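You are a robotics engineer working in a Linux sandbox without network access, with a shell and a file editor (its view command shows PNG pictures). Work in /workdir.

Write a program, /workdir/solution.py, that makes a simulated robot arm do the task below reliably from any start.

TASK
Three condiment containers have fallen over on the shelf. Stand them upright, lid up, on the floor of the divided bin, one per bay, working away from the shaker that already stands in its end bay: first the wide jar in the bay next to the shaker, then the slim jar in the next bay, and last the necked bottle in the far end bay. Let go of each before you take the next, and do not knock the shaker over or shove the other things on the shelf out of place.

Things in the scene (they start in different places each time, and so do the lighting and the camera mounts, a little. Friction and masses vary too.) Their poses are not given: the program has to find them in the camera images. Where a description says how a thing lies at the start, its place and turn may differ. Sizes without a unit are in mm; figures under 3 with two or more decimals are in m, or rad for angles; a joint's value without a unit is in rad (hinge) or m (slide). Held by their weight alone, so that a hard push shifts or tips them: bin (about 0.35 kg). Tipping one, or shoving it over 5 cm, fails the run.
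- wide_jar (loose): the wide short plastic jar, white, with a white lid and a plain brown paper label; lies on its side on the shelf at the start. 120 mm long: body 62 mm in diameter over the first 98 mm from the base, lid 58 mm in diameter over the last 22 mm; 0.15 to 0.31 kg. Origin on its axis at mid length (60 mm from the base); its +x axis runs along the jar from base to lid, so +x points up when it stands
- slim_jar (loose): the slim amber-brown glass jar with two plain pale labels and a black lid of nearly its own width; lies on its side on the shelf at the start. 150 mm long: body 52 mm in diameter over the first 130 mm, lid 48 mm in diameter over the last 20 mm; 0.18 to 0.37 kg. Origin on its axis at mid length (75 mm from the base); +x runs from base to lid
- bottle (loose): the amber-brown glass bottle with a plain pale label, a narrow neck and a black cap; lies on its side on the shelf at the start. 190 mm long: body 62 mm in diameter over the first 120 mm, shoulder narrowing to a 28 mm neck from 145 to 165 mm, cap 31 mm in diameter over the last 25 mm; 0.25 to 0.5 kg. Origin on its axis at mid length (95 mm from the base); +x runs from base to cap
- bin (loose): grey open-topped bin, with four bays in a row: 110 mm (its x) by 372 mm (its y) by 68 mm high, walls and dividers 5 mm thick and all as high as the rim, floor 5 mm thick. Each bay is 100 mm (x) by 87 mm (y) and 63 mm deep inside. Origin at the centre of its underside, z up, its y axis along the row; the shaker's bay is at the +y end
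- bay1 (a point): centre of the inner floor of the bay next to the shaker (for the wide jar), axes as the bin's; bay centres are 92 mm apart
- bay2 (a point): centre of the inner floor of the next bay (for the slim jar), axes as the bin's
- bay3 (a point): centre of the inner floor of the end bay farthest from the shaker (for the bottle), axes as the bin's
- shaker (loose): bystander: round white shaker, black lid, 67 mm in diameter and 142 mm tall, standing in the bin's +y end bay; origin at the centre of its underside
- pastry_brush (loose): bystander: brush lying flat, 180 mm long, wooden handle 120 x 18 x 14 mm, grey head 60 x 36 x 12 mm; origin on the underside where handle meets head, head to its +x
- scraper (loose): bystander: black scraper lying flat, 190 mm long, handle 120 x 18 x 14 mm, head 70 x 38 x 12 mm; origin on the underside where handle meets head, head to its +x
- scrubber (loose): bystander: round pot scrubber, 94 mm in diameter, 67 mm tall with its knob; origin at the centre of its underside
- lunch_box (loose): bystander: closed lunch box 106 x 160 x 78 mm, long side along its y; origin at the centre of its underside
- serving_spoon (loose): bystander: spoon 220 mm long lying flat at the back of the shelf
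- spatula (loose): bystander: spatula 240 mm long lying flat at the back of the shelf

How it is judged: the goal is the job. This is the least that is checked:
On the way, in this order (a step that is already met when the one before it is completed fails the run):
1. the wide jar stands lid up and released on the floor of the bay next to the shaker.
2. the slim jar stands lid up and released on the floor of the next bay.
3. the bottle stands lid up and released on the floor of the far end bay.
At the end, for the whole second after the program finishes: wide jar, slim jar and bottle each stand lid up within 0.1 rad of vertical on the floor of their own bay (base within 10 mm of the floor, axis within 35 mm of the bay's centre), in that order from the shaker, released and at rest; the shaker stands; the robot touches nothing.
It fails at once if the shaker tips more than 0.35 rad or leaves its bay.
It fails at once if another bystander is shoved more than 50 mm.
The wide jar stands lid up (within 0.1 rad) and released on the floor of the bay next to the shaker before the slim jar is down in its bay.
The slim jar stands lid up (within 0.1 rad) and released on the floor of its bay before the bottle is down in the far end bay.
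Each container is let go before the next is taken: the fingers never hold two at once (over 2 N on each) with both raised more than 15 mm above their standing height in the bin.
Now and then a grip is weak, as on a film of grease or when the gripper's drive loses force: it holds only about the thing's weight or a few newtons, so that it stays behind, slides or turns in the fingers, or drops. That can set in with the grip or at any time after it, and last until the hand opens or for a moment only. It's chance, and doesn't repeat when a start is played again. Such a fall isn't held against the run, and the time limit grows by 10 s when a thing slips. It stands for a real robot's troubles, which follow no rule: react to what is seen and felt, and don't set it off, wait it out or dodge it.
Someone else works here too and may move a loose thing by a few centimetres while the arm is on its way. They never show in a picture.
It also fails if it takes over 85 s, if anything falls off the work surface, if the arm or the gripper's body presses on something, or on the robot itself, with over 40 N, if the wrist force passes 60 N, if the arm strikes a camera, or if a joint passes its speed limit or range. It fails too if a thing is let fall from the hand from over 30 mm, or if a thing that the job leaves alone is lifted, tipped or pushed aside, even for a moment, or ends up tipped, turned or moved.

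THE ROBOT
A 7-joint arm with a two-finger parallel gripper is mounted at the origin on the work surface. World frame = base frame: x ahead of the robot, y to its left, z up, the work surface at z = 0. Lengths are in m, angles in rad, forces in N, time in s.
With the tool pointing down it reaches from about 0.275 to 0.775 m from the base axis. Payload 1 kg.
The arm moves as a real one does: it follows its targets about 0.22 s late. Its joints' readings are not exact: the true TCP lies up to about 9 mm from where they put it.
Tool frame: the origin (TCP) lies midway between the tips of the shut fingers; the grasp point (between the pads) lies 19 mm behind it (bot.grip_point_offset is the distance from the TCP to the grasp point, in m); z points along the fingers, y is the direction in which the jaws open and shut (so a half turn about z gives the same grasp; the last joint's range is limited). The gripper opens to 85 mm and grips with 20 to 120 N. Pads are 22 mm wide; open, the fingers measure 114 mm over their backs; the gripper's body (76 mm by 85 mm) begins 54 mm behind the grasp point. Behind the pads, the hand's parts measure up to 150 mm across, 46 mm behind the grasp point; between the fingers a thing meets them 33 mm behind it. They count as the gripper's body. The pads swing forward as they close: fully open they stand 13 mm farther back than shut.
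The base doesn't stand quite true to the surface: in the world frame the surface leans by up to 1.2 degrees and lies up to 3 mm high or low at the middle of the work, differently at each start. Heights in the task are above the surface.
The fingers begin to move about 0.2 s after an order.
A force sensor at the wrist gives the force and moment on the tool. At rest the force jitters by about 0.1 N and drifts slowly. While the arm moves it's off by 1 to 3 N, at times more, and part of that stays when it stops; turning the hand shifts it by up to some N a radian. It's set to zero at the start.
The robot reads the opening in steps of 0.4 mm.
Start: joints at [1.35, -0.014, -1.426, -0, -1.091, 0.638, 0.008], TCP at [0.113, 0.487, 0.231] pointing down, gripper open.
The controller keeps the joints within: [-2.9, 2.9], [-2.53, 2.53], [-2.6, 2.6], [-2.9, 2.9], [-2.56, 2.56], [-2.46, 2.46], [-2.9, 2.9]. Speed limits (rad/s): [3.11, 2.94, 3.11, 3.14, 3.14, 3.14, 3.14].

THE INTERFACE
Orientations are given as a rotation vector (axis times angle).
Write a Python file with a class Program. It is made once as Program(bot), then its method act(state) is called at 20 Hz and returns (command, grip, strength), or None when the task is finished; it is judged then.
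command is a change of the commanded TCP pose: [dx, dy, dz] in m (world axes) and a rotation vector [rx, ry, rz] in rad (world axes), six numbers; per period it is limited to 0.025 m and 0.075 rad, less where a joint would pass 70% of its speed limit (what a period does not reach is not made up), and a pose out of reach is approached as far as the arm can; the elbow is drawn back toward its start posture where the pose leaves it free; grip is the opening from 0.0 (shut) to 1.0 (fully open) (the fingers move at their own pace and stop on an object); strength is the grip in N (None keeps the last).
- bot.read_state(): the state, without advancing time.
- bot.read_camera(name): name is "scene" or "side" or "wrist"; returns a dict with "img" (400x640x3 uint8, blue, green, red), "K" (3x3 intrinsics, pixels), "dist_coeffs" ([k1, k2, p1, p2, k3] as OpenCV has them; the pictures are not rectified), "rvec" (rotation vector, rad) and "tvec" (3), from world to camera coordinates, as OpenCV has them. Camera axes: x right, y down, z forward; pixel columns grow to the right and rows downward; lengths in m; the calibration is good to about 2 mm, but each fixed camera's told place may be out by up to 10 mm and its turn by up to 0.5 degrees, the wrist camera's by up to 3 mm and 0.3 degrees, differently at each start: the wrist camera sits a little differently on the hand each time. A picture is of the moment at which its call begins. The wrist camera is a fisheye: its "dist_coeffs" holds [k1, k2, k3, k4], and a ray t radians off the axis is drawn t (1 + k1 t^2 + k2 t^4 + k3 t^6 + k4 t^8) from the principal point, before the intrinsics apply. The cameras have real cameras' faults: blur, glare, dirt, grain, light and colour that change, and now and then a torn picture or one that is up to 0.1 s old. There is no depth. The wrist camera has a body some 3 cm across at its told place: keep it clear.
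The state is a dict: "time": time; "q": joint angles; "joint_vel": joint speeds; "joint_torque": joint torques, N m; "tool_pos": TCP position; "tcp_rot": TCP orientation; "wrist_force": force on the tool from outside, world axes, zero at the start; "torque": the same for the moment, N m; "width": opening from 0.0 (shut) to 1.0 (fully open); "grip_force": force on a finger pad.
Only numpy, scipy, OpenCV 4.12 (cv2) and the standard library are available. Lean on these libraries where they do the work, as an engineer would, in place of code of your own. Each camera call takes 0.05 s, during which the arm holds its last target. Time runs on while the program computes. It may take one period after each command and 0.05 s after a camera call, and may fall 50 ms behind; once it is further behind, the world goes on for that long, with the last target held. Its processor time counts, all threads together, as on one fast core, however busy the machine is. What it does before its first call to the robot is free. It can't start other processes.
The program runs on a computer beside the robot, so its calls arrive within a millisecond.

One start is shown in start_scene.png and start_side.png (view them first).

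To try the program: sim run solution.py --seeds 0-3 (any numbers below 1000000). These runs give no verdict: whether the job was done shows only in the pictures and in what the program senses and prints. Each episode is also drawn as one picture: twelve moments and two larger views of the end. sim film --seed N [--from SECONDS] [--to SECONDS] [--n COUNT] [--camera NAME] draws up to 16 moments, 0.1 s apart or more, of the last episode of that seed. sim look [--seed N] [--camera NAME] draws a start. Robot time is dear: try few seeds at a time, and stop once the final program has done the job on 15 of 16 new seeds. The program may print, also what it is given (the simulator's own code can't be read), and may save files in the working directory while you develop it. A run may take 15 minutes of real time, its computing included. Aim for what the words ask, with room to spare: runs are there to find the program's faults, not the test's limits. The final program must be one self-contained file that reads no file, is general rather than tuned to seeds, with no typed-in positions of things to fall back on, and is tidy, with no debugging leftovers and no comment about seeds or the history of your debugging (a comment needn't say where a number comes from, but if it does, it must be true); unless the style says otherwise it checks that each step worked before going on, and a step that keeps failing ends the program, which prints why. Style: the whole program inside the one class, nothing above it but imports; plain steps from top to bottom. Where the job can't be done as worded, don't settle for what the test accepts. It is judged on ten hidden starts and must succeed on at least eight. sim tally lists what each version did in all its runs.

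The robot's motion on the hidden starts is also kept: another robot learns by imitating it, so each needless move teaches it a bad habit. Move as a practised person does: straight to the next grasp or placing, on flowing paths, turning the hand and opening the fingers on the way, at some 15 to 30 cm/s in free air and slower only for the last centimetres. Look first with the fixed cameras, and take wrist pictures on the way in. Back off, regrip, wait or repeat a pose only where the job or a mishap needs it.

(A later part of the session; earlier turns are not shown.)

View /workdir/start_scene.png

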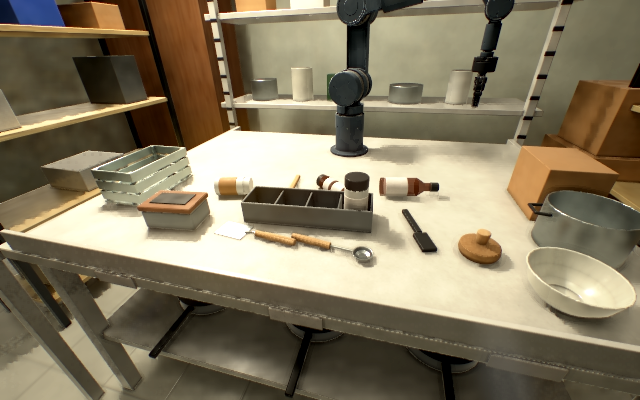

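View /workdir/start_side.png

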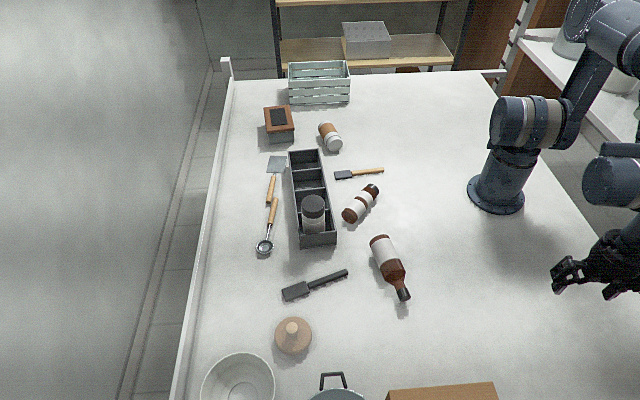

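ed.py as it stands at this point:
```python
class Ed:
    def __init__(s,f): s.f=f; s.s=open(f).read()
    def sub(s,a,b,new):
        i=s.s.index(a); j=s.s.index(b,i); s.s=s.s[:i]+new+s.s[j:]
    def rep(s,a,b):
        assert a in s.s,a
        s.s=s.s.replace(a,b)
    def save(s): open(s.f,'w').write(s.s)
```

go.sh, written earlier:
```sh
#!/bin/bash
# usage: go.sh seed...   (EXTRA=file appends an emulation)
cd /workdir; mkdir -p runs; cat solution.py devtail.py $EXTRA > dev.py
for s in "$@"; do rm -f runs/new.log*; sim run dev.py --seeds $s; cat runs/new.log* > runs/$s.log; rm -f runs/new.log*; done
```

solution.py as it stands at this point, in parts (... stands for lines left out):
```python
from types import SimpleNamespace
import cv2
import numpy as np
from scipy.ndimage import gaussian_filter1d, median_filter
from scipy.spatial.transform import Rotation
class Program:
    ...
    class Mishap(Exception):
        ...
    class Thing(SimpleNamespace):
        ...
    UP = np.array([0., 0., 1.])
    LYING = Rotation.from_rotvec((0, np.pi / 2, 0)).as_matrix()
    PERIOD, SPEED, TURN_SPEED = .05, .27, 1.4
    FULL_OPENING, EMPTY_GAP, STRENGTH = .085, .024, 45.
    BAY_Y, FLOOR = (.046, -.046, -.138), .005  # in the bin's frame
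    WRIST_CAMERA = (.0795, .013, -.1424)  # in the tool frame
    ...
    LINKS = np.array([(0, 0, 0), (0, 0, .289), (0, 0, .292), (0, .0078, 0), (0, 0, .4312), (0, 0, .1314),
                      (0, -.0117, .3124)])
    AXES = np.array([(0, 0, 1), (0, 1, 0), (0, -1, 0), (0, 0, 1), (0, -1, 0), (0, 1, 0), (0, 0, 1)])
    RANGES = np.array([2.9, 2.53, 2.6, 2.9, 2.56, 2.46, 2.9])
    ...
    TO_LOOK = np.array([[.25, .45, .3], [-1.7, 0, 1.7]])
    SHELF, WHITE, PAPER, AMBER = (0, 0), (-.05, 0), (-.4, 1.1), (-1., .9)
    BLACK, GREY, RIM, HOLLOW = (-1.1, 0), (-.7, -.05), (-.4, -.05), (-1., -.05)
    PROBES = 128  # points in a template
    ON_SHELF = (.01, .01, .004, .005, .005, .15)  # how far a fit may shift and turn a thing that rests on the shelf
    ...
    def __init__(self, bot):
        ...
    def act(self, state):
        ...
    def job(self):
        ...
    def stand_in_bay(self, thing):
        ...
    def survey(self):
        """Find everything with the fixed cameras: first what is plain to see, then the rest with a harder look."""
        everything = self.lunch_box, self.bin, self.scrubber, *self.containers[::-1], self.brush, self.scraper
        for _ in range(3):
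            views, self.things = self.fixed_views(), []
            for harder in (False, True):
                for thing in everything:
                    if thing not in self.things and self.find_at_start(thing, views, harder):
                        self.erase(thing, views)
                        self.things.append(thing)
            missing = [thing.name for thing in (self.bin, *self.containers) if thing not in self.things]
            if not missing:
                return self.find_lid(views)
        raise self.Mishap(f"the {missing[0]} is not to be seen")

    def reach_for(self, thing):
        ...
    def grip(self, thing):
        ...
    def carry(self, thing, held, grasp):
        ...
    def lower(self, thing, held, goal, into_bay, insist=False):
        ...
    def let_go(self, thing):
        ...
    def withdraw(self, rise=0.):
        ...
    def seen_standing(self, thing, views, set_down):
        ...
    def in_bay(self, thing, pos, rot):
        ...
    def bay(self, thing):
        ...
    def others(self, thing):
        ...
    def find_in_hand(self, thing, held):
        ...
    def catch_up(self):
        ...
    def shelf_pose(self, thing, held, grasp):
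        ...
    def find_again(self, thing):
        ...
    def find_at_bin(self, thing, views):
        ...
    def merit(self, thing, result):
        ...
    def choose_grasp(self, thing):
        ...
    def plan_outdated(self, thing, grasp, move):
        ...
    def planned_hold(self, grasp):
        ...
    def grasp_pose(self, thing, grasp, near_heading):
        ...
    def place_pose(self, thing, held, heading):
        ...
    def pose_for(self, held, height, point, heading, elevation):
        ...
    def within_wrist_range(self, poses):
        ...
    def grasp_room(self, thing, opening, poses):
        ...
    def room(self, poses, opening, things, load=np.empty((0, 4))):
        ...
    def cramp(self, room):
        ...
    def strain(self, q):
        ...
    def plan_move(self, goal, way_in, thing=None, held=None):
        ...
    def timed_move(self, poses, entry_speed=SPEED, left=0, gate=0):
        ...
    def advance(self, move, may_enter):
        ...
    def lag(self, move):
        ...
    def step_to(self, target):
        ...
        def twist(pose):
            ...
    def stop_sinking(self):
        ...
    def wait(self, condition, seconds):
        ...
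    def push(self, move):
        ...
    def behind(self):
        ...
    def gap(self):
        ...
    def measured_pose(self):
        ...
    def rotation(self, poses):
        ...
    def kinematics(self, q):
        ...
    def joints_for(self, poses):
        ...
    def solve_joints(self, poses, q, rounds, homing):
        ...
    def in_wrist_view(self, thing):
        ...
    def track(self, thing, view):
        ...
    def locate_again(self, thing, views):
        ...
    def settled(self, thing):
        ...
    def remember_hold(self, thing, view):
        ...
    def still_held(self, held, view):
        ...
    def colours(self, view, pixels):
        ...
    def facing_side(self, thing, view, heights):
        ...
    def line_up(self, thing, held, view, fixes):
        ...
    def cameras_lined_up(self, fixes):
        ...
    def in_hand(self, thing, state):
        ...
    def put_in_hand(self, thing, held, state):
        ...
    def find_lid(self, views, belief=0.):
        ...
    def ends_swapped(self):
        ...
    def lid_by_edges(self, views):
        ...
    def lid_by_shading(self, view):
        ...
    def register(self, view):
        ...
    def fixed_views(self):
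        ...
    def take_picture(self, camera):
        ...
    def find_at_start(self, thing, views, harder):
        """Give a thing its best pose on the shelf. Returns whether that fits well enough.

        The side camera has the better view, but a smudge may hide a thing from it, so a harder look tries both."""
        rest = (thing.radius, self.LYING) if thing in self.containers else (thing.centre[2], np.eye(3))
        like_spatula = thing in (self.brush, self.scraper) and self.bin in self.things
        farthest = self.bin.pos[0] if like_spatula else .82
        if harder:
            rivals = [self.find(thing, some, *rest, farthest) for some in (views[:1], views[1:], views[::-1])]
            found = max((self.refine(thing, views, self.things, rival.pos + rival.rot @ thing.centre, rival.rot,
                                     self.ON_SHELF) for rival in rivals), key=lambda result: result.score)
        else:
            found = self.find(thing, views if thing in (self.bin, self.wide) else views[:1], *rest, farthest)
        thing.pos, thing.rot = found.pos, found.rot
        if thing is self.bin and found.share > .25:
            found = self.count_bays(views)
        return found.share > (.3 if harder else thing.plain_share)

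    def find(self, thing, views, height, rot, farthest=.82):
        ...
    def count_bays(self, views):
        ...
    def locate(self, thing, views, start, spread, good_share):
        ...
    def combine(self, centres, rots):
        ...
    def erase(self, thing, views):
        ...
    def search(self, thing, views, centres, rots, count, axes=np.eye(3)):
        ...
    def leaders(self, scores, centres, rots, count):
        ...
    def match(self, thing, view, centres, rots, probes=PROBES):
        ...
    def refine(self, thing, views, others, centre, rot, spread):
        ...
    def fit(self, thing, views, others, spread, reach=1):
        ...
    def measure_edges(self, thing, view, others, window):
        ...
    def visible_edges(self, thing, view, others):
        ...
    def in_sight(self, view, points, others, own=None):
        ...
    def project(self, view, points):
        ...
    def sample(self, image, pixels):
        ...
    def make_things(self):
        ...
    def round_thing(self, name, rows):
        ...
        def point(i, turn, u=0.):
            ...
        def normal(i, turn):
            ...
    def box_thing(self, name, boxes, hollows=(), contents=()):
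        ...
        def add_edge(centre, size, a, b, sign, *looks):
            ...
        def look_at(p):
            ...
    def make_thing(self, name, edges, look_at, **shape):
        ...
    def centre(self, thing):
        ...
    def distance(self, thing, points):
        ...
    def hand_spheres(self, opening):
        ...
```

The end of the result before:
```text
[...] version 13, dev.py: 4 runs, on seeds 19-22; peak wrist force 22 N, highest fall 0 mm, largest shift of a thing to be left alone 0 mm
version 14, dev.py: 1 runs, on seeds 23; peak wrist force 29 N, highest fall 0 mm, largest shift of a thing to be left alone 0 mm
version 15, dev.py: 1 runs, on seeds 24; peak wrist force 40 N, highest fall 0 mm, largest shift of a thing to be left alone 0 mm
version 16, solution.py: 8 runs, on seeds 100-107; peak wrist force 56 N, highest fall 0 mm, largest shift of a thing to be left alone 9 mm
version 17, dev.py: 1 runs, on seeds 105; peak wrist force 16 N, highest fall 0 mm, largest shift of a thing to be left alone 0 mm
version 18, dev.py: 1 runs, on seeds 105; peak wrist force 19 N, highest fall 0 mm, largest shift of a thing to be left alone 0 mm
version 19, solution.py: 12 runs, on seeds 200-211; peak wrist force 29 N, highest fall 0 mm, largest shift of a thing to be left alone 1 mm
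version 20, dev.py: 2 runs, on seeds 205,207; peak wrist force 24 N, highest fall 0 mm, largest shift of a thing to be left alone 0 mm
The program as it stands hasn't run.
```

```bash
cd /workdir && sed -n 282,372p solution.py; echo ......; sed -n 862,942p solution.py; cat off.py lg.py; ls runs data | head -120
```

```text

    def find_in_hand(self, thing, held):
        """Find out how a container sits in the fingers after it has moved in them."""
        yield from self.wait(lambda: np.abs(self.state["joint_vel"]).max() < .1 or self.gap() < self.EMPTY_GAP, .5)
        views = [self.take_picture("wrist"), *self.fixed_views()] if self.gap() >= self.EMPTY_GAP else None
        yield self.step_to(self.pose)
        self.put_in_hand(thing, held, self.state)
        if not views or self.gap() < self.EMPTY_GAP:
            raise self.Mishap(f"the {thing.name} has left the fingers")
        hand = Rotation.from_rotvec(views[0].state["tcp_rot"]).as_matrix()
        pads = views[0].state["tool_pos"] - self.bot.grip_point_offset * hand[:, 2]
        rots = Rotation.from_rotvec(np.linspace(-1.5, 1.5, 31)[:, None] * hand[:, 1]).as_matrix() @ thing.rot
        slides, rots = self.combine(np.mgrid[.05:thing.length:.01, -.012:.025:.012].reshape(2, -1).T, rots)
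        centres = pads + (thing.centre[2] - slides[:, :1]) * rots[..., 2] + slides[:, 1:] * hand[:, 2]
        guesses = [(self.centre(thing), thing.rot)]
        for first in (0, 2):
            guesses += self.search(thing, views[first:] + views[:first], centres, rots, 3, hand.T[[0, 2, 1]])
        turns = .02 + .1 * np.abs(hand[:, 1])
        best = max((self.refine(thing, views, [self.bin], *guess, (.006, .006, .006, *turns)) for guess in guesses),
                   key=lambda result: result.share)
        if best.share > .5:
            thing.pos, thing.rot = best.pos, best.rot
        return self.remember_hold(thing, views[0])

    def catch_up(self):
        """If the controller has dropped part of a move, go on from where the hand is, with its jaws level again."""
        yield from self.wait(lambda: self.behind() < .004, .5)
        if self.behind() >= .004:
            self.pose = self.measured_pose()
            turn = Rotation.from_matrix(self.rotation(self.pose)) * Rotation.from_rotvec(self.state["tcp_rot"]).inv()
            yield np.r_[0, 0, 0, turn.as_rotvec()], self.opening / self.FULL_OPENING, self.STRENGTH

    def shelf_pose(self, thing, held, grasp):
        """The hand pose that sets the container down where it was taken, lying or standing as is nearer."""
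        shelf = self.shelf_level * self.UP + grasp.centre * (1, 1, 0)
        lying, standing = (thing.radius, np.pi * grasp.flipped), (thing.length / 2, np.pi / 2)
        poses = np.array([self.pose_for(held, thing.length / 2, shelf + height * self.UP, grasp.pose[3], elevation)
                          for height, elevation in (lying, standing)])
        cost = np.abs(poses[:, 4] - self.pose[4]) + self.cramp(self.room(poses, self.gap(), self.others(thing)))
        return poses[(cost + self.strain(self.joints_for(poses))).argmin()]

    def find_again(self, thing):
        """Search for a container that may now lie or stand on the shelf, or be on or in the bin."""
        for rise in (0., .08, .1):
            if rise or self.way_out.any():
                yield from self.withdraw(rise)
            yield from self.catch_up()
            views = [*self.fixed_views(), self.take_picture("wrist")]
            for view in views[:2]:
                self.register(view)
            for other in self.others(thing):
                if other is not self.bin:
                    self.erase(other, views[:2])
            results = []
            for first in range(3):
                ordered = views[first:] + views[:first]
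                results += [self.find(thing, ordered, thing.radius, self.LYING),
                            self.find(thing, ordered, thing.length / 2, np.eye(3)), self.find_at_bin(thing, ordered)]
                best = max(results, key=lambda result: self.merit(thing, result))
                if best.share > .6:
                    break
            if best.share > .5:
                stayed = np.linalg.norm(best.pos + best.rot @ thing.centre - self.centre(thing)) < .07
                belief = best.rot[:, 2] @ (stayed * thing.rot[:, 2] + 2 * self.UP)
                thing.pos, thing.rot, thing.sightings = best.pos, best.rot, []
                if thing is self.wide:
                    self.find_lid(views, belief)
                return
        raise self.Mishap(f"the {thing.name} is not to be seen")

    def find_at_bin(self, thing, views):
        """The best pose of a container that stands or leans in a bay, or rests on the rim."""
        count, results = 3000, []
        bays = self.bin.pos + np.array([(0, y, self.FLOOR) for y in self.BAY_Y]) @ self.bin.rot.T
        for most_tilt in (0., .7, np.pi):
            tilt, turn = self.rng.uniform((most_tilt / 4, 0), (most_tilt, 2 * np.pi), (count, 2)).T
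            rots = Rotation.from_euler("ZY", np.c_[turn, tilt]).as_matrix()
            if most_tilt < 1:
                bases = bays[self.rng.integers(3, size=count)] + self.rng.uniform(-.022, .022, (count, 3)) * (1, 1, 0)
                centres = bases + thing.radius * np.sin(tilt)[:, None] * self.UP + thing.length / 2 * rots[..., 2]
            else:
                centres = self.bin.pos + self.rng.uniform((-.1, -.22, .05), (.1, .12, .11), (count, 3)) @ self.bin.rot.T
            freedom = .02 if not most_tilt else .15
            results += [self.refine(thing, views, self.others(thing), *guess, (.01, .01, .006, freedom, freedom, .15))
                        for guess in self.search(thing, views, centres, rots, 3)]
        return max(results, key=lambda result: self.merit(thing, result))

    def merit(self, thing, result):
        """How well a pose fits, unless it is the place of another container."""
        centre = result.pos + result.rot @ thing.centre
        taken = any(self.distance(other, centre) < 0 for other in self.containers if other is not thing)
......
        results = [self.refine(thing, views, others, centre, start.rot, spread)]
        if results[0].share < good_share:
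            grid = centre + np.mgrid[-.06:.061:.012, -.06:.061:.012, 0:1].reshape(3, -1).T
            rots = Rotation.from_rotvec(np.linspace(-.04, .04, 7)[:, None] / thing.reach * self.UP).as_matrix()
            results += [self.refine(thing, views, others, *guess, spread)
                        for guess in self.search(thing, views, *self.combine(grid, rots @ start.rot), 2)]
        return max(results, key=lambda result: result.share + .5 * result.score + .1 * (result is results[0]))

    def combine(self, centres, rots):
        """Every centre with every rotation."""
        return np.repeat(centres, len(rots), 0), np.tile(rots, (len(centres), 1, 1))

    def erase(self, thing, views):
        """Paint a found thing over with shelf, so that it can't be taken for another."""
        for view in views:
            hull = cv2.convexHull(np.int32(np.round(self.project(view, thing.edges[0] @ thing.rot.T + thing.pos))))
            around = self.sample(view.looks, hull.mean(0) + 1.4 * (hull - hull.mean(0)))[:, 0]
            shelf = float(np.percentile(around[:, 0], 65)), float(np.median(around[:, 1]))
            cv2.fillConvexPoly(view.looks, hull, shelf)
            cv2.polylines(view.looks, [hull], True, shelf, 2)

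    def search(self, thing, views, centres, rots, count, axes=np.eye(3)):
        """The few best distinct (centre, rot) near the given ones, shifted along two axes and turned about a third."""
        scores, tries = self.match(thing, views[0], centres, rots, self.PROBES // 2), 20
        for scale, keep in ((1, 6 * count), (.6, 3 * count), (.35, 2 * count)):
            best = np.repeat(self.leaders(scores, centres, rots, keep), tries)
            jitter = self.rng.normal(size=(len(best), 3)) * (.007, .007, .012 / thing.reach) * scale
            jitter[::tries] = 0
            centres = centres[best] + jitter[:, :2] @ axes[:2]
            rots = Rotation.from_rotvec(jitter[:, 2:] * axes[2]).as_matrix() @ rots[best]
            scores = np.average([self.match(thing, view, centres, rots) for view in views], 0, (2, 1, 1)[:len(views)])
            best = scores.reshape(-1, tries).argmax(1) + np.arange(0, len(scores), tries)
            scores, centres, rots = scores[best], centres[best], rots[best]
        return [(centres[i], rots[i]) for i in self.leaders(scores, centres, rots, count)
                if scores[i] > scores.max() - .12]

    def leaders(self, scores, centres, rots, count):
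        """Indices of the best poses that differ from each other."""
        scores, found = scores.copy(), []
        while len(found) < count and scores.max() > -1:
            i = scores.argmax()
            found.append(i)
            near = np.flatnonzero(((centres - centres[i]) ** 2).sum(1) < .02 ** 2)
            scores[near[np.einsum("mij,ij->m", rots[near], rots[i]) > 2.85]] = -1
        return np.array(found)

    def match(self, thing, view, centres, rots, probes=PROBES):
        """Correlation of the picture with the thing's looks, for many poses at once."""
        centres, rots = np.float32(centres), np.float32(rots)
        eye = np.einsum("mi,mij->mj", np.float32(view.eye) - centres, rots)
        template = (eye @ np.float32(self.directions.T)).argmax(1)
        points = thing.spots[template, :probes] @ rots.transpose(0, 2, 1).copy() + centres[:, None]
        pixels = self.project(view, points)
        seen = np.concatenate([self.sample(view.looks, pixels[i:i + 30000]) for i in range(0, len(pixels), 30000)])
        seen -= np.full((1, probes), 1 / probes, np.float32) @ seen
        seen, model = seen.reshape(len(seen), -1), thing.looks[template, :probes].reshape(len(seen), -1)
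        joint, power, own = (np.einsum("ij,ij->i", a, b) for a, b in ((seen, model), (seen, seen), (model, model)))
        return joint / np.sqrt((power + .02 * probes) * (own + 1e-6))

    def refine(self, thing, views, others, centre, rot, spread):
        """Fit a guessed pose to each view in turn, ending with the first, and score it by edges and looks."""
        trial = self.Thing(**vars(thing))
        trial.pos, trial.rot = centre - rot @ thing.centre, rot
        marks, weights = [], []
        for view in views[::-1]:
            share, count = self.fit(trial, [view], others, spread)
            marks.append((share, self.match(thing, view, self.centre(trial)[None], trial.rot[None])[0]))
            weights.append(min(count, 80) + 1)
        share, look = np.average(marks, 0, weights)
        return SimpleNamespace(pos=trial.pos, rot=trial.rot, share=share, score=share + look)

    def fit(self, thing, views, others, spread, reach=1):
        """Move the thing until its edges lie on those in the pictures. Returns the share found and the number sought.

        spread says how far the pose may be out: shifts, then turns about the centre, in world axes."""
        total, firmness = np.zeros(6), np.diag(np.array(spread) ** -2.)
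        for window in np.geomspace(reach * thing.reach / 10, .002, 2 + reach):
            centre = self.centre(thing)
            rows = np.concatenate([self.measure_edges(thing, view, others, window) for view in views])
            if len(rows) < 20:
                return 0., len(rows)
import os,pickle,glob,time,hashlib,inspect,numpy as np,cv2
cv2.setNumThreads(1)
np.set_printoptions(precision=3,suppress=True,linewidth=170)
from solution import Program
from scipy.spatial.transform import Rotation as R
from lg import load
class Bot:
    grip_point_offset=.0187
    def __init__(s,d): s.d=d
    def read_state(s): return s.d['state']
    def read_camera(s,n): return s.d[n]
_mk=Program.make_things
def cached(s):
    h=hashlib.md5(''.join(inspect.getsource(f) for f in (_mk,Program.round_thing,Program.box_thing,Program.make_thing)).encode()+repr((s.SHELF,s.WHITE,s.PAPER,s.AMBER,s.BLACK,s.GREY,s.RIM,s.HOLLOW,s.PROBES)).encode()).hexdigest()
    f='/tmp/things_%s.pkl'%h
    if not os.path.exists(f):
        k=set(vars(s)); _mk(s); pickle.dump({a:b for a,b in vars(s).items() if a not in k},open(f,'wb'))
    vars(s).update(pickle.load(open(f,'rb')))
Program.make_things=cached
def mk(d): return Program(Bot(d))
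def draw(P,v,things,sc=1,g=.6,col=(0,255,0)):
    im=cv2.resize(np.uint8(255*(np.clip(v.image-6,0,255)/255)**g),None,fx=sc,fy=sc,interpolation=cv2.INTER_CUBIC)
    for t in things:
        pts=P.visible_edges(t,v,[o for o in things if o is not t])[0]
        if len(pts):
            for u in P.project(v,pts): cv2.circle(im,tuple(np.int32(np.round(u*sc+(sc-1)/2))),1,col,-1)
    return im
def replay(P,p):
    P.bot=Bot({'state':p['state'],p['cam']:p['shot']}); P.state=p['state']; P.camera_shift[p['cam']]=p['shift'].copy()
    al=[P.lunch_box,P.bin,P.scrubber,P.bottle,P.slim,P.wide,P.brush,P.scraper]; P.things=[]
    for t in al:
        if t.name in p['poses']: t.pos,t.rot=p['poses'][t.name]; P.things.append(t)
    return P.take_picture(p['cam'])
if __name__=='__main__':
    import sys
    T,pics,E=load(sys.argv[1]); a,b=float(sys.argv[2]),float(sys.argv[3]); st=int(sys.argv[4]) if len(sys.argv)>4 else 1
    P=mk({'state':T[0][0]}); ims=[]
    for p in [p for p in pics if a<=p['state']['time']<=b][::st][:16]:
        v=replay(P,p); best={}
        for f in p['fits']:
            if f[0] not in best or f[4]>best[f[0]][4]: best[f[0]]=f
        show=[]
        for t in P.things:
            if t.name in best: t.pos,t.rot=best[t.name][1:3]; show.append(t)
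        im=draw(P,v,show or P.things); cv2.putText(im,'%.2f '%v.time+' '.join('%s %.2f/%.2f'%(k[:4],f[3],f[4]) for k,f in best.items()),(3,20),0,.6,(0,255,255),2); ims.append(im)
    n=3 if len(ims)<=12 else 4
    while len(ims)%n: ims.append(ims[0]*0)
    cv2.imwrite('m.png',np.vstack([np.hstack(ims[i:i+n]) for i in range(0,len(ims),n)]))
import pickle,sys,numpy as np,cv2
np.set_printoptions(precision=3,suppress=True,linewidth=170)
def load(seed):
    f=open('/workdir/runs/%s.log'%seed,'rb'); T=[];P=[];E=[]
    while True:
        try: t,p,e=pickle.load(f)
        except Exception: break
        T.append(t);P+=p;E+=e
    return T,P,E
if __name__=='__main__':
    T,P,E=load(sys.argv[1]); m=sys.argv[2] if len(sys.argv)>2 else 'e'
    a,b=(float(sys.argv[3]),float(sys.argv[4])) if len(sys.argv)>3 else (0,999)
    if m in 'eE':
        for e in E:
            if a<=float(e.split()[0])<=b and (m=='e' or '  track' not in e and '  held' not in e): print(e)
    if m=='t':
        for s,p,o in T:
            if a<=s['time']<=b: print('%.2f'%s['time'],(s['tool_pos']*1000).round(1),'cmd',(p[:3]*1000).round(1),p[3:].round(2),'F',s['wrist_force'].round(1),'M',s['torque'].round(2),'w %.1f/%.0f g %.1f'%(s['width']*85,o*1000,s['grip_force']))
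data:
e_1799217858550.pkl
s_00.pkl
s_01.pkl
s_02.pkl
s_03.pkl
s_04.pkl
s_05.pkl
s_06.pkl
s_07.pkl
s_08.pkl
s_09.pkl
s_10.pkl
s_11.pkl
s_12.pkl
s_13.pkl
s_14.pkl
s_15.pkl
s_16.pkl
s_17.pkl
s_18.pkl
s_19.pkl
s_20.pkl
s_202.pkl
s_205.pkl
s_207.pkl
s_21.pkl
s_22.pkl
s_23.pkl
s_24.pkl
s_25.pkl
s_26.pkl
s_27.pkl
s_28.pkl
s_29.pkl
s_300.pkl
s_301.pkl
s_302.pkl
s_303.pkl
s_304.pkl
s_305.pkl
s_306.pkl
s_307.pkl
s_308.pkl
s_309.pkl
s_310.pkl
s_311.pkl
s_312.pkl
s_313.pkl
s_314.pkl
s_315.pkl
s_316.pkl
s_317.pkl
s_318.pkl
s_319.pkl

runs:
1.log
10.log
105.log
11.log
12.log
13.log
14.log
14a.log
15.log
16.log
17.log
18.log
19.log
2.log
20.log
205.log
207.log
21.log
22.log
23.log
24.log
3.log
4.log
5.log
6.log
7.log
8.log
9.log
```

```bash
cd /workdir && export OMP_NUM_THREADS=1 OPENBLAS_NUM_THREADS=1 && cp solution.py v11.py && cat > sv207.py <<'E'
from off import *
T,pics,E=load('207')
ps=[p for p in pics if p['state']['time']<3.3 and p['cam']!='wrist']
prs=[{'state':ps[i]['state'],'side':ps[i]['shot'],'scene':ps[i+1]['shot']} for i in range(0,len(ps)-1,2)]
prs.append(pickle.load(open('data/s_207.pkl','rb')));prs.append(pickle.load(open('data/s_205.pkl','rb')))
for k,d in enumerate(prs):
    pickle.dump(d,open('/tmp/p207_%d.pkl'%k,'wb'))
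    P=mk(d); of=P.find_at_start; log=[]
    def fs(t,v,h):
        r=of(t,v,h); log.append('%s%s:%s(%.2f,%.2f)'%(t.name[:5],'*'*h,int(r),*P.centre(t)[:2])); return r
    P.find_at_start=fs; t0=time.process_time()
    try: P.survey(); s='ok'
    except P.Mishap as e: s=str(e)
    print(k,s,'%.1f'%(time.process_time()-t0),' '.join(log[:13]))
E
python sv207.py
python - <<'E'
from ed import Ed
e=Ed('solution.py')
e.rep("self.lunch_box, self.bin, self.scrubber, *self.containers[::-1], self.brush, self.scraper","self.lunch_box, self.bin, *self.containers[::-1], self.scrubber, self.brush, self.scraper")
e.rep("""            found = self.find(thing, views if thing in (self.bin, self.wide) else views[:1], *rest, farthest)
""","""            easily_mistaken = thing in (self.bin, self.wide, self.scrubber)
            found = self.find(thing, views if easily_mistaken else views[:1], *rest, farthest)
""")
e.save()
E
python sv207.py
```

```text
0 ok 2.8 lunch:1(0.66,-0.38) bin:1(0.71,0.04) scrub:1(0.68,0.35) bottl:0(0.44,-0.29) slim :1(0.45,0.04) wide :1(0.43,-0.28) brush:1(0.46,-0.17) scrap:1(0.44,0.16) bottl*:1(0.54,0.30)
1 the wide jar is not to be seen 6.2 lunch:1(0.66,-0.38) bin:1(0.71,0.04) scrub:1(0.42,-0.30) bottl:0(0.71,0.37) slim :1(0.45,0.04) wide :0(0.72,0.38) brush:1(0.47,-0.17) scrap:1(0.44,0.16) bottl*:1(0.54,0.30) wide *:0(0.72,0.37) lunch:1(0.66,-0.39) bin:1(0.71,0.04) scrub:1(0.42,-0.30)
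2 ok 1.6 lunch:1(0.66,-0.38) bin:1(0.71,0.04) scrub:1(0.68,0.35) bottl:0(0.44,-0.29) slim :1(0.45,0.04) wide :1(0.43,-0.28) brush:1(0.46,-0.17) scrap:1(0.44,0.16) bottl*:1(0.54,0.30)
3 ok 1.6 lunch:1(0.66,-0.38) bin:1(0.71,0.05) scrub:1(0.68,0.35) bottl:0(0.43,-0.29) slim :1(0.45,0.04) wide :1(0.43,-0.28) brush:1(0.47,-0.17) scrap:1(0.44,0.16) bottl*:1(0.54,0.30)
4 ok 1.7 lunch:1(0.64,-0.41) bin:0(0.59,0.08) scrub:1(0.63,0.37) bottl:1(0.44,-0.26) slim :1(0.44,0.38) wide :1(0.45,0.08) brush:1(0.43,-0.17) scrap:1(0.46,0.19) bin*:1(0.65,-0.09)
0 ok 1.7 lunch:1(0.66,-0.38) bin:1(0.71,0.04) bottl:0(0.43,-0.29) slim :1(0.45,0.04) wide :1(0.43,-0.28) scrub:1(0.68,0.35) brush:1(0.46,-0.17) scrap:1(0.44,0.16) bottl*:1(0.54,0.30)
1 ok 1.7 lunch:1(0.66,-0.38) bin:1(0.71,0.04) bottl:0(0.43,-0.28) slim :1(0.45,0.04) wide :1(0.43,-0.28) scrub:1(0.67,0.36) brush:1(0.47,-0.17) scrap:1(0.44,0.16) bottl*:1(0.54,0.30)
2 ok 1.8 lunch:1(0.66,-0.38) bin:1(0.71,0.04) bottl:0(0.44,-0.29) slim :1(0.45,0.04) wide :1(0.43,-0.28) scrub:1(0.68,0.35) brush:1(0.46,-0.17) scrap:1(0.44,0.16) bottl*:1(0.54,0.30)
3 ok 1.7 lunch:1(0.66,-0.38) bin:1(0.71,0.05) bottl:0(0.43,-0.29) slim :1(0.45,0.04) wide :1(0.43,-0.28) scrub:1(0.68,0.36) brush:1(0.47,-0.17) scrap:1(0.44,0.16) bottl*:1(0.54,0.30)
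4 ok 1.8 lunch:1(0.64,-0.41) bin:0(0.59,0.08) bottl:1(0.44,-0.26) slim :1(0.44,0.38) wide :1(0.45,0.08) scrub:1(0.63,0.36) brush:1(0.43,-0.17) scrap:1(0.46,0.19) bin*:1(0.65,-0.09)
```

```bash
cd /workdir && export OMP_NUM_THREADS=1 OPENBLAS_NUM_THREADS=1 && cat > cmpv.py <<'E'
from off import *
import multiprocessing as mp, sys
NAMES=['lunch_box','bin','scrubber','bottle','slim','wide','brush','scraper']
def one(f):
    P=mk(pickle.load(open(f,'rb'))); t0=time.process_time()
    P.survey(); return f,time.process_time()-t0,{n:(P.centre(getattr(P,n)).copy(),getattr(P,n).rot.copy(),getattr(P,n) in P.things) for n in NAMES}
mk(pickle.load(open('data/s_00.pkl','rb')))
with mp.get_context('fork').Pool(4) as p: r=p.map(one,sorted(glob.glob('data/s_*')))
pickle.dump(r,open(sys.argv[1],'wb')); print(np.mean([x[1] for x in r]),np.max([x[1] for x in r]))
E
python cmpv.py /tmp/new.pkl; cp solution.py v12.py; cp v11.py solution.py; python cmpv.py /tmp/old.pkl; cp v12.py solution.py
python - <<'E'
import pickle,numpy as np
np.set_printoptions(precision=3,suppress=True)
a,b=pickle.load(open('/tmp/old.pkl','rb')),pickle.load(open('/tmp/new.pkl','rb'))
for (f,_,x),(_,_,y) in zip(a,b):
    for n in x:
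        d=np.linalg.norm(x[n][0]-y[n][0]); c=x[n][1][:,2]@y[n][1][:,2]
        if d>.014 or c<.95 or not y[n][2] or not x[n][2]: print(f,n,x[n][0],y[n][0],round(c,2),x[n][2],y[n][2])
E
python haze.py
```

```text
1.306662588622641 1.9178052640000018
1.268128731415094 1.8857708169999992
side:bin {'n': 53, 'LID': 1, 'bottle': 1, 'slim': 2, 'STOP': 1}
side:bottle {'n': 53, 'brush': 2, 'scraper': 5, 'wide': 1, 'bin': 1}
side:slim {'n': 53, 'STOP': 5, 'brush': 4, 'scraper': 3}
side:wide {'n': 53, 'wide': 1, 'brush': 1, 'scraper': 4, 'LID': 3, 'STOP': 2}
scene:bin {'n': 53, 'slim': 1}
scene:wide {'n': 53, 'scraper': 1, 'slim': 1}
time 1.3295110530000007 2.552940328999995
```

```bash
cd /workdir && python - <<'E'
import re,ast
s=open('solution.py').read()
print('long',[i+1 for i,l in enumerate(s.splitlines()) if len(l)>120])
t=ast.parse(s)
for n in ast.walk(t):
    if isinstance(n,ast.FunctionDef):
        if len(re.findall(r'\b'+n.name+r'\b',s))<2: print('unused',n.name)
        names=[x for x in ast.walk(n) if isinstance(x,ast.Name)]
        st={x.id for x in names if isinstance(x.ctx,ast.Store)}|{a.arg for a in n.args.args}; ld={x.id for x in names if isinstance(x.ctx,ast.Load)}
        if st-ld-{'_','self'}: print(n.name,st-ld-{'_','self'})
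for c in set(re.findall(r'\b[A-Z][A-Z_]{2,}\b',s)):
    if len(re.findall(r'\b'+c+r'\b',s))<2: print('const',c)
at={}
for n in ast.walk(t):
    if isinstance(n,ast.Attribute): at.setdefault(n.attr,set()).add(type(n.ctx).__name__)
print([k for k,v in at.items() if v=={'Store'}])
E
sim run solution.py --seeds 400-403
```

```text
long []
unused __init__
unused act
const BORDER_REPLICATE
const MORPH_ELLIPSE
const INTER_LINEAR
const TCP
[]
seed 400: ran (29.0 s, 0.9 s of it while the program computed)
  peaks (forces smoothed over 0.04 s; joint_speed as a share of its limit): {'wrist_N': 21.16, 'joint_speed': 0.47}
  printed:
    All three stand in their bays.
seed 401: ran (28.12 s, 1.02 s of it while the program computed)
  peaks (forces smoothed over 0.04 s; joint_speed as a share of its limit): {'wrist_N': 19.94, 'joint_speed': 0.49}; upsets: ['wide_jar was moved 19 mm at 2.8 s']
  printed:
    All three stand in their bays.
seed 402: ran (42.73 s, 4.48 s of it while the program computed)
  peaks (forces smoothed over 0.04 s; joint_speed as a share of its limit): {'wrist_N': 23.38, 'joint_speed': 0.57}; upsets: ['wide_jar was moved 20 mm at 2.6 s']
  printed:
    At 24.1 s: the hand met something on its way to the bottle.
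    At 28.8 s: the wrist camera sees no way to the bottle.
    At 33.5 s: the wrist camera sees no way to the bottle.
    At 37.4 s: the wrist camera sees no way to the bottle.
    At 40.8 s: the wrist camera sees no way to the bottle.
    Stopped: the bottle could not be stood in its bay in five tries.
seed 403: ran (27.89 s, 1.09 s of it while the program computed)
  peaks (forces smoothed over 0.04 s; joint_speed as a share of its limit): {'wrist_N': 17.46, 'joint_speed': 0.49}; upsets: ['wide_jar was moved 28 mm at 2.8 s']
  printed:
    All three stand in their bays.
seed 400 drawn, picture: /workdir/pics/film_111_400.png
seed 401 drawn, picture: /workdir/pics/film_111_401.png
seed 402 drawn, picture: /workdir/pics/film_111_402.png
seed 403 drawn, picture: /workdir/pics/film_111_403.png
4 run
```

View /workdir/pics/film_111_402.png

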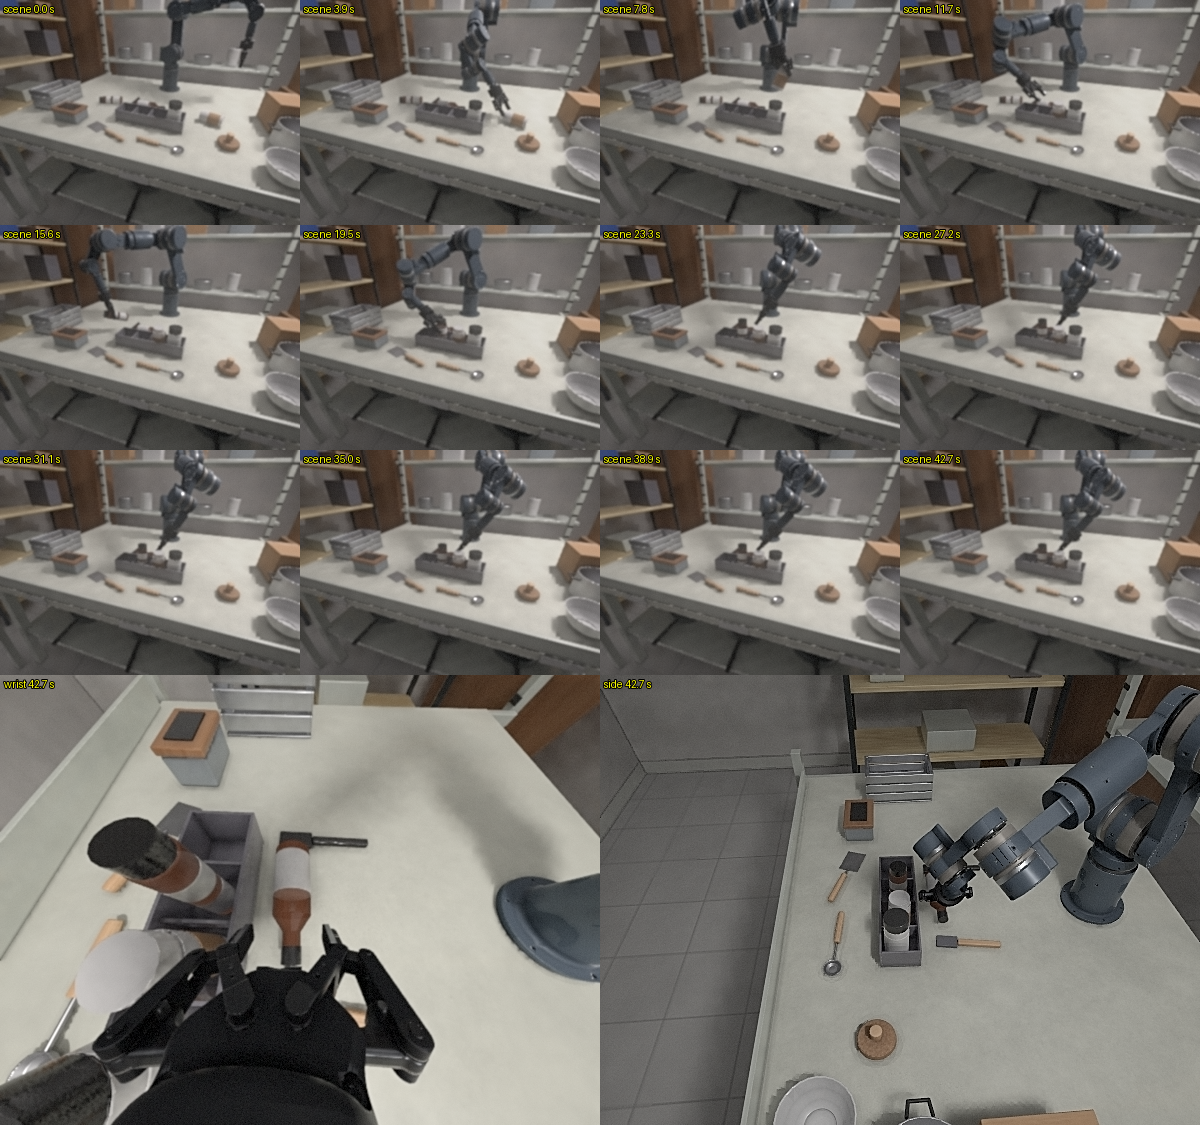

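```bash
cd /workdir && ./go.sh 402 && python lg.py 402 e 19 36 | cut -c1-220; cat devtail.py
```

```text
seed 402: ran (31.18 s, 1.03 s of it while the program computed)
  peaks (forces smoothed over 0.04 s; joint_speed as a share of its limit): {'wrist_N': 22.87, 'joint_speed': 0.58}; upsets: ['wide_jar was moved 20 mm at 2.2 s']
  printed:
    All three stand in their bays.
seed 402 drawn, picture: /workdir/pics/film_112_402.png
1 run
19.03 OPEN [ 0.599 -0.033  0.086  1.221 -1.02 ] [ 0.598 -0.035  0.086  1.221 -1.014]
19.08   track again lunch box [ 706.6 -431.3    6.3] [ 7.051e+02 -4.299e+02  4.000e-01]
19.08   track again bottle [ 468.9 -136.6   30. ] [ 468.4 -138.9   22.4]
19.33 STAND slim jar off [-1.9  0.6  2.8] [-0.025 -0.042  0.999] shift [  5.  -9.  -3.  -3.  -5. -11.]
19.33 GRASP bottle B 0.55 0.111 open 0.078 room -0.002 [ 0.469 -0.038  0.006 -1.576 -0.55 ] place -1.623 cpu 0.048
19.33 MOVE [ 0.469 -0.038  0.006 -1.576 -0.55 ] T 3.8 gate 2.67 top 0.14 cpu 0.032
22.43   track bottle n 2 share 0.485 score 1.159 [ 476.7 -134.3   24.7] [ 0.002  1.    -0.001] -> [ 476.2 -135.2   23.1] ms 56
22.43   track bin n 1 share 0.501 score 0.704 [602.5  -3.7   1.8] [ 0.057  0.998 -0.005] -> [602.5  -3.7   1.8] ms 20
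22.58   track bottle n 2 share 0.582 score 1.305 [ 476.1 -133.3   26.7] [0.006 1.    0.   ] -> [ 476.  -133.4   26.7] ms 48
22.58   track slim jar n 3 share 0.05 score 0.206 [ 513.2 -279.4   27. ] [ 0.011 -1.    -0.002] -> [590.1 -49.7  -1.5] ms 60
22.73   track bottle n 1 share 0.645 score 1.362 [ 475.8 -133.2   28.3] [0.007 1.    0.001] -> [ 476.  -133.4   26.7] ms 16
22.73   track bin n 1 share 0.498 score 0.754 [601.3  -3.    4.4] [ 0.059  0.998 -0.006] -> [601.3  -3.    4.4] ms 16
22.98   track bottle n 1 share 0.767 score 1.528 [ 474.8 -134.    27.2] [0.015 1.    0.001] -> [ 474.8 -134.    27.2] ms 16
22.98   track slim jar n 3 share 0.063 score 0.264 [ 442.3 -164.6   27.6] [ 0.448 -0.894 -0.002] -> [590.1 -49.7  -1.5] ms 64
23.23   track bottle n 1 share 0.769 score 1.583 [ 474.7 -133.1   29.3] [0.013 1.    0.003] -> [ 475.8 -133.2   28.3] ms 12
23.23   track bin n 1 share 0.49 score 0.596 [600.3  -1.9   3.6] [ 0.044  0.999 -0.007] -> [601.3  -3.    4.4] ms 16
24.08 CLOSE
24.43 GRIPPED 0.06 47.053 [96.8  0.  40.5] [-0.855 -0.    -0.519]
24.43 MOVE [ 0.594 -0.125  0.114 -1.623  1.025] T 3.5 gate 1.765 top 0.211 cpu 0.032
24.88   held 0
25.18   held 0
25.48   held 1
25.78   held line scene [0.64, 0.65] miss [-3.5 -1.4  3.6] [ 0.008 -0.004  0.003] bin [602.   -2.6   2.2] 0.057 ms 20
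25.98   held line side [0.62, 0.62] miss [ 2.7 -3.5  1.4] [ 0.014  0.012 -0.007] bin [600.1  -3.4   0.7] 0.051 ms 32
26.18   held line scene [0.65, 0.62] miss [-1.1 -2.3  2. ] [ 0.005 -0.001  0.   ] bin [600.1  -3.5  -0.9] 0.054 ms 20
26.38   held line side [0.59, 0.62] miss [ 1.7 -2.1  2.2] [ 0.007 -0.002  0.   ] bin [598.5  -4.2  -2.3] 0.051 ms 36
26.58   held 8
26.78   held line scene [0.66, 0.64] miss [-0.8 -2.5 -2.3] [ 0.007 -0.005 -0.   ] bin [598.7  -2.2  -1.6] 0.053 ms 24
28.18 OPEN [ 0.592 -0.124  0.114 -1.619  1.026] [ 0.592 -0.124  0.114 -1.623  1.025]
28.23   track again lunch box [ 7.051e+02 -4.299e+02  4.000e-01] [ 704.9 -426.8    4.7]
28.48 STAND bottle off [-0.8  2.4  1.3] [ 0.005 -0.028  1.   ] shift [  6. -13.  -6.  -4.  -3.  -5.]
29.78 STAND wide jar off [-0.5  3.1  1. ] [0.001 0.027 1.   ] shift [  6. -13.  -6.  -4.  -3.  -5.]
29.78 STAND slim jar off [-0.6 -0.6  3.3] [-0.018  0.002  1.   ] shift [  6. -13.  -6.  -4.  -3.  -5.]
29.78 STAND bottle off [-0.2  1.7  0.8] [-0.019 -0.012  1.   ] shift [  6. -13.  -6.  -4.  -3.  -5.]

import pickle, time, os, traceback
Base = Program
class Program(Base):
    def __init__(s, bot):
        s.ticks=[]; s.pics=[]; s.ev=[]
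        class B:
            grip_point_offset=bot.grip_point_offset
            def read_state(_): return bot.read_state()
            def read_camera(_,n):
                st=bot.read_state(); c=bot.read_camera(n); s.pics.append(dict(cam=n,state=st,shot=dict(c),fits=[],shift=s.camera_shift[n].copy(),poses=s.snap())); return c
        Base.__init__(s,B())
    def snap(s): return {t.name:(t.pos.copy(),t.rot.copy()) for t in getattr(s,'things',[])}
    def make_things(s):
        Base.make_things(s)
    def log(s,*a): s.ev.append('%.2f '%s.state['time']+' '.join(str(np.round(x,3)) if isinstance(x,(float,np.floating,np.ndarray)) else str(x) for x in a))
    def refine(s,thing,views,*a,**k):
        r=Base.refine(s,thing,views,*a,**k)
        s.pics[-1]['fits'].append((thing.name,r.pos.copy(),r.rot.copy(),r.share,r.score)); return r
    def choose_grasp(s,t):
        t0=time.process_time(); g=Base.choose_grasp(s,t)
        s.log('GRASP',t.name,'B' if g.flipped else 'A',g.slant,g.height,'open',g.opening,'room',g.room,g.pose,'place',g.place_heading,'cpu',time.process_time()-t0); return g
    def plan_move(s,*a,**k):
        t0=time.process_time(); m=Base.plan_move(s,*a,**k); s.log('MOVE',m.goal,'T',m.clock[-1],'gate',m.gate,'top',m.path[:,2].max(),'cpu',time.process_time()-t0); return m
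    def track(s,t,v,*a):
        n=len(s.pics[-1]['fits']); t0=time.process_time(); r=Base.track(s,t,v,*a); f=s.pics[-1]['fits'][n:]
        if f:
            b=max(f,key=lambda x:x[4])
            s.log('  track',t.name,'n',len(f),'share',b[3],'score',b[4],(b[1]*1000).round(1),b[2][:,2 if t.boxes is None else 1],'->',(t.pos*1000).round(1),'ms',round(1000*(time.process_time()-t0)))
        return r
    def still_held(s,h,v):
        r=Base.still_held(s,h,v); a,b=s.colours(v,h.pixels)
        s.log('  held' if r else 'DOUBT',(a&h.brown|b&h.pale).sum()); return r
    def find_in_hand(s,t,h):
        b,a=h.base,h.axis; h=yield from Base.find_in_hand(s,t,h); s.log('INHAND',(b*1000).round(1),a,'->',(h.base*1000).round(1),h.axis,[round(float(f[3]),2) for f in s.pics[-1]['fits']]); return h
    def find_again(s,t):
        yield from Base.find_again(s,t); s.log('FOUND',t.name,t.pos,t.rot[:,2],sorted([(round(float(f[4]),2),round(float(f[3]),2)) for f in s.pics[-1]['fits']])[::-1][:6])
    def locate_again(s,t,v):
        p=t.pos; Base.locate_again(s,t,v); s.log('  track again',t.name,(p*1000).round(1),(t.pos*1000).round(1))
    def line_up(s,t,h,v,fx):
        n=len(s.pics[-1]['fits']); b0=s.bin.pos.copy(); t0=time.process_time(); r=Base.line_up(s,t,h,v,fx); f=s.pics[-1]['fits'][n:]
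        s.log('  held line',v.camera,[round(float(x[3]),2) for x in f],'miss',((f[-1][1]-t.pos)*1000).round(1),f[-1][2][:,2]-t.rot[:,2],'bin',(s.bin.pos*1000).round(1),s.bin.rot[0,1],'ms',round(1000*(time.process_time()-t0))); return r
    def seen_standing(s,t,views,*a):
        r=Base.seen_standing(s,t,views,*a)
        s.log('STAND' if r else 'NOTUP',t.name,'off',((t.pos-s.bay(t))@s.bin.rot*1000).round(1),t.rot[:,2],'shift',np.round(np.r_[s.camera_shift['side'],s.camera_shift['scene']]*1000)); return r
    def grip(s,t):
        s.log('CLOSE'); h=yield from Base.grip(s,t); s.log('GRIPPED',s.gap(),s.state['grip_force'],(h.base*1000).round(1),h.axis); return h
    def let_go(s,t,*a):
        s.log('OPEN',s.measured_pose(),s.pose); return (yield from Base.let_go(s,t,*a))
    def save(s):
        pickle.dump(dict(ticks=s.ticks,pics=s.pics,ev=s.ev,end=s.snap()),open('/workdir/runs/new.pkl','wb'))
    def act(s,state):
        try: r=Base.act(s,state)
        except Exception: traceback.print_exc(); print(traceback.format_exc()); r=None
        s.ticks.append((state,s.pose.copy(),s.opening))
        if not hasattr(s,'fh'): s.part=0; s.fh=open('/workdir/runs/new.log','wb'); s.np=0; s.ne=0
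        if s.fh.tell()>45e6: s.part+=1; s.fh=open('/workdir/runs/new.log.%d'%s.part,'wb')
        pickle.dump((s.ticks[-1],s.pics[s.np:],s.ev[s.ne:]),s.fh); s.fh.flush(); s.np=len(s.pics); s.ne=len(s.ev)
        return r
```

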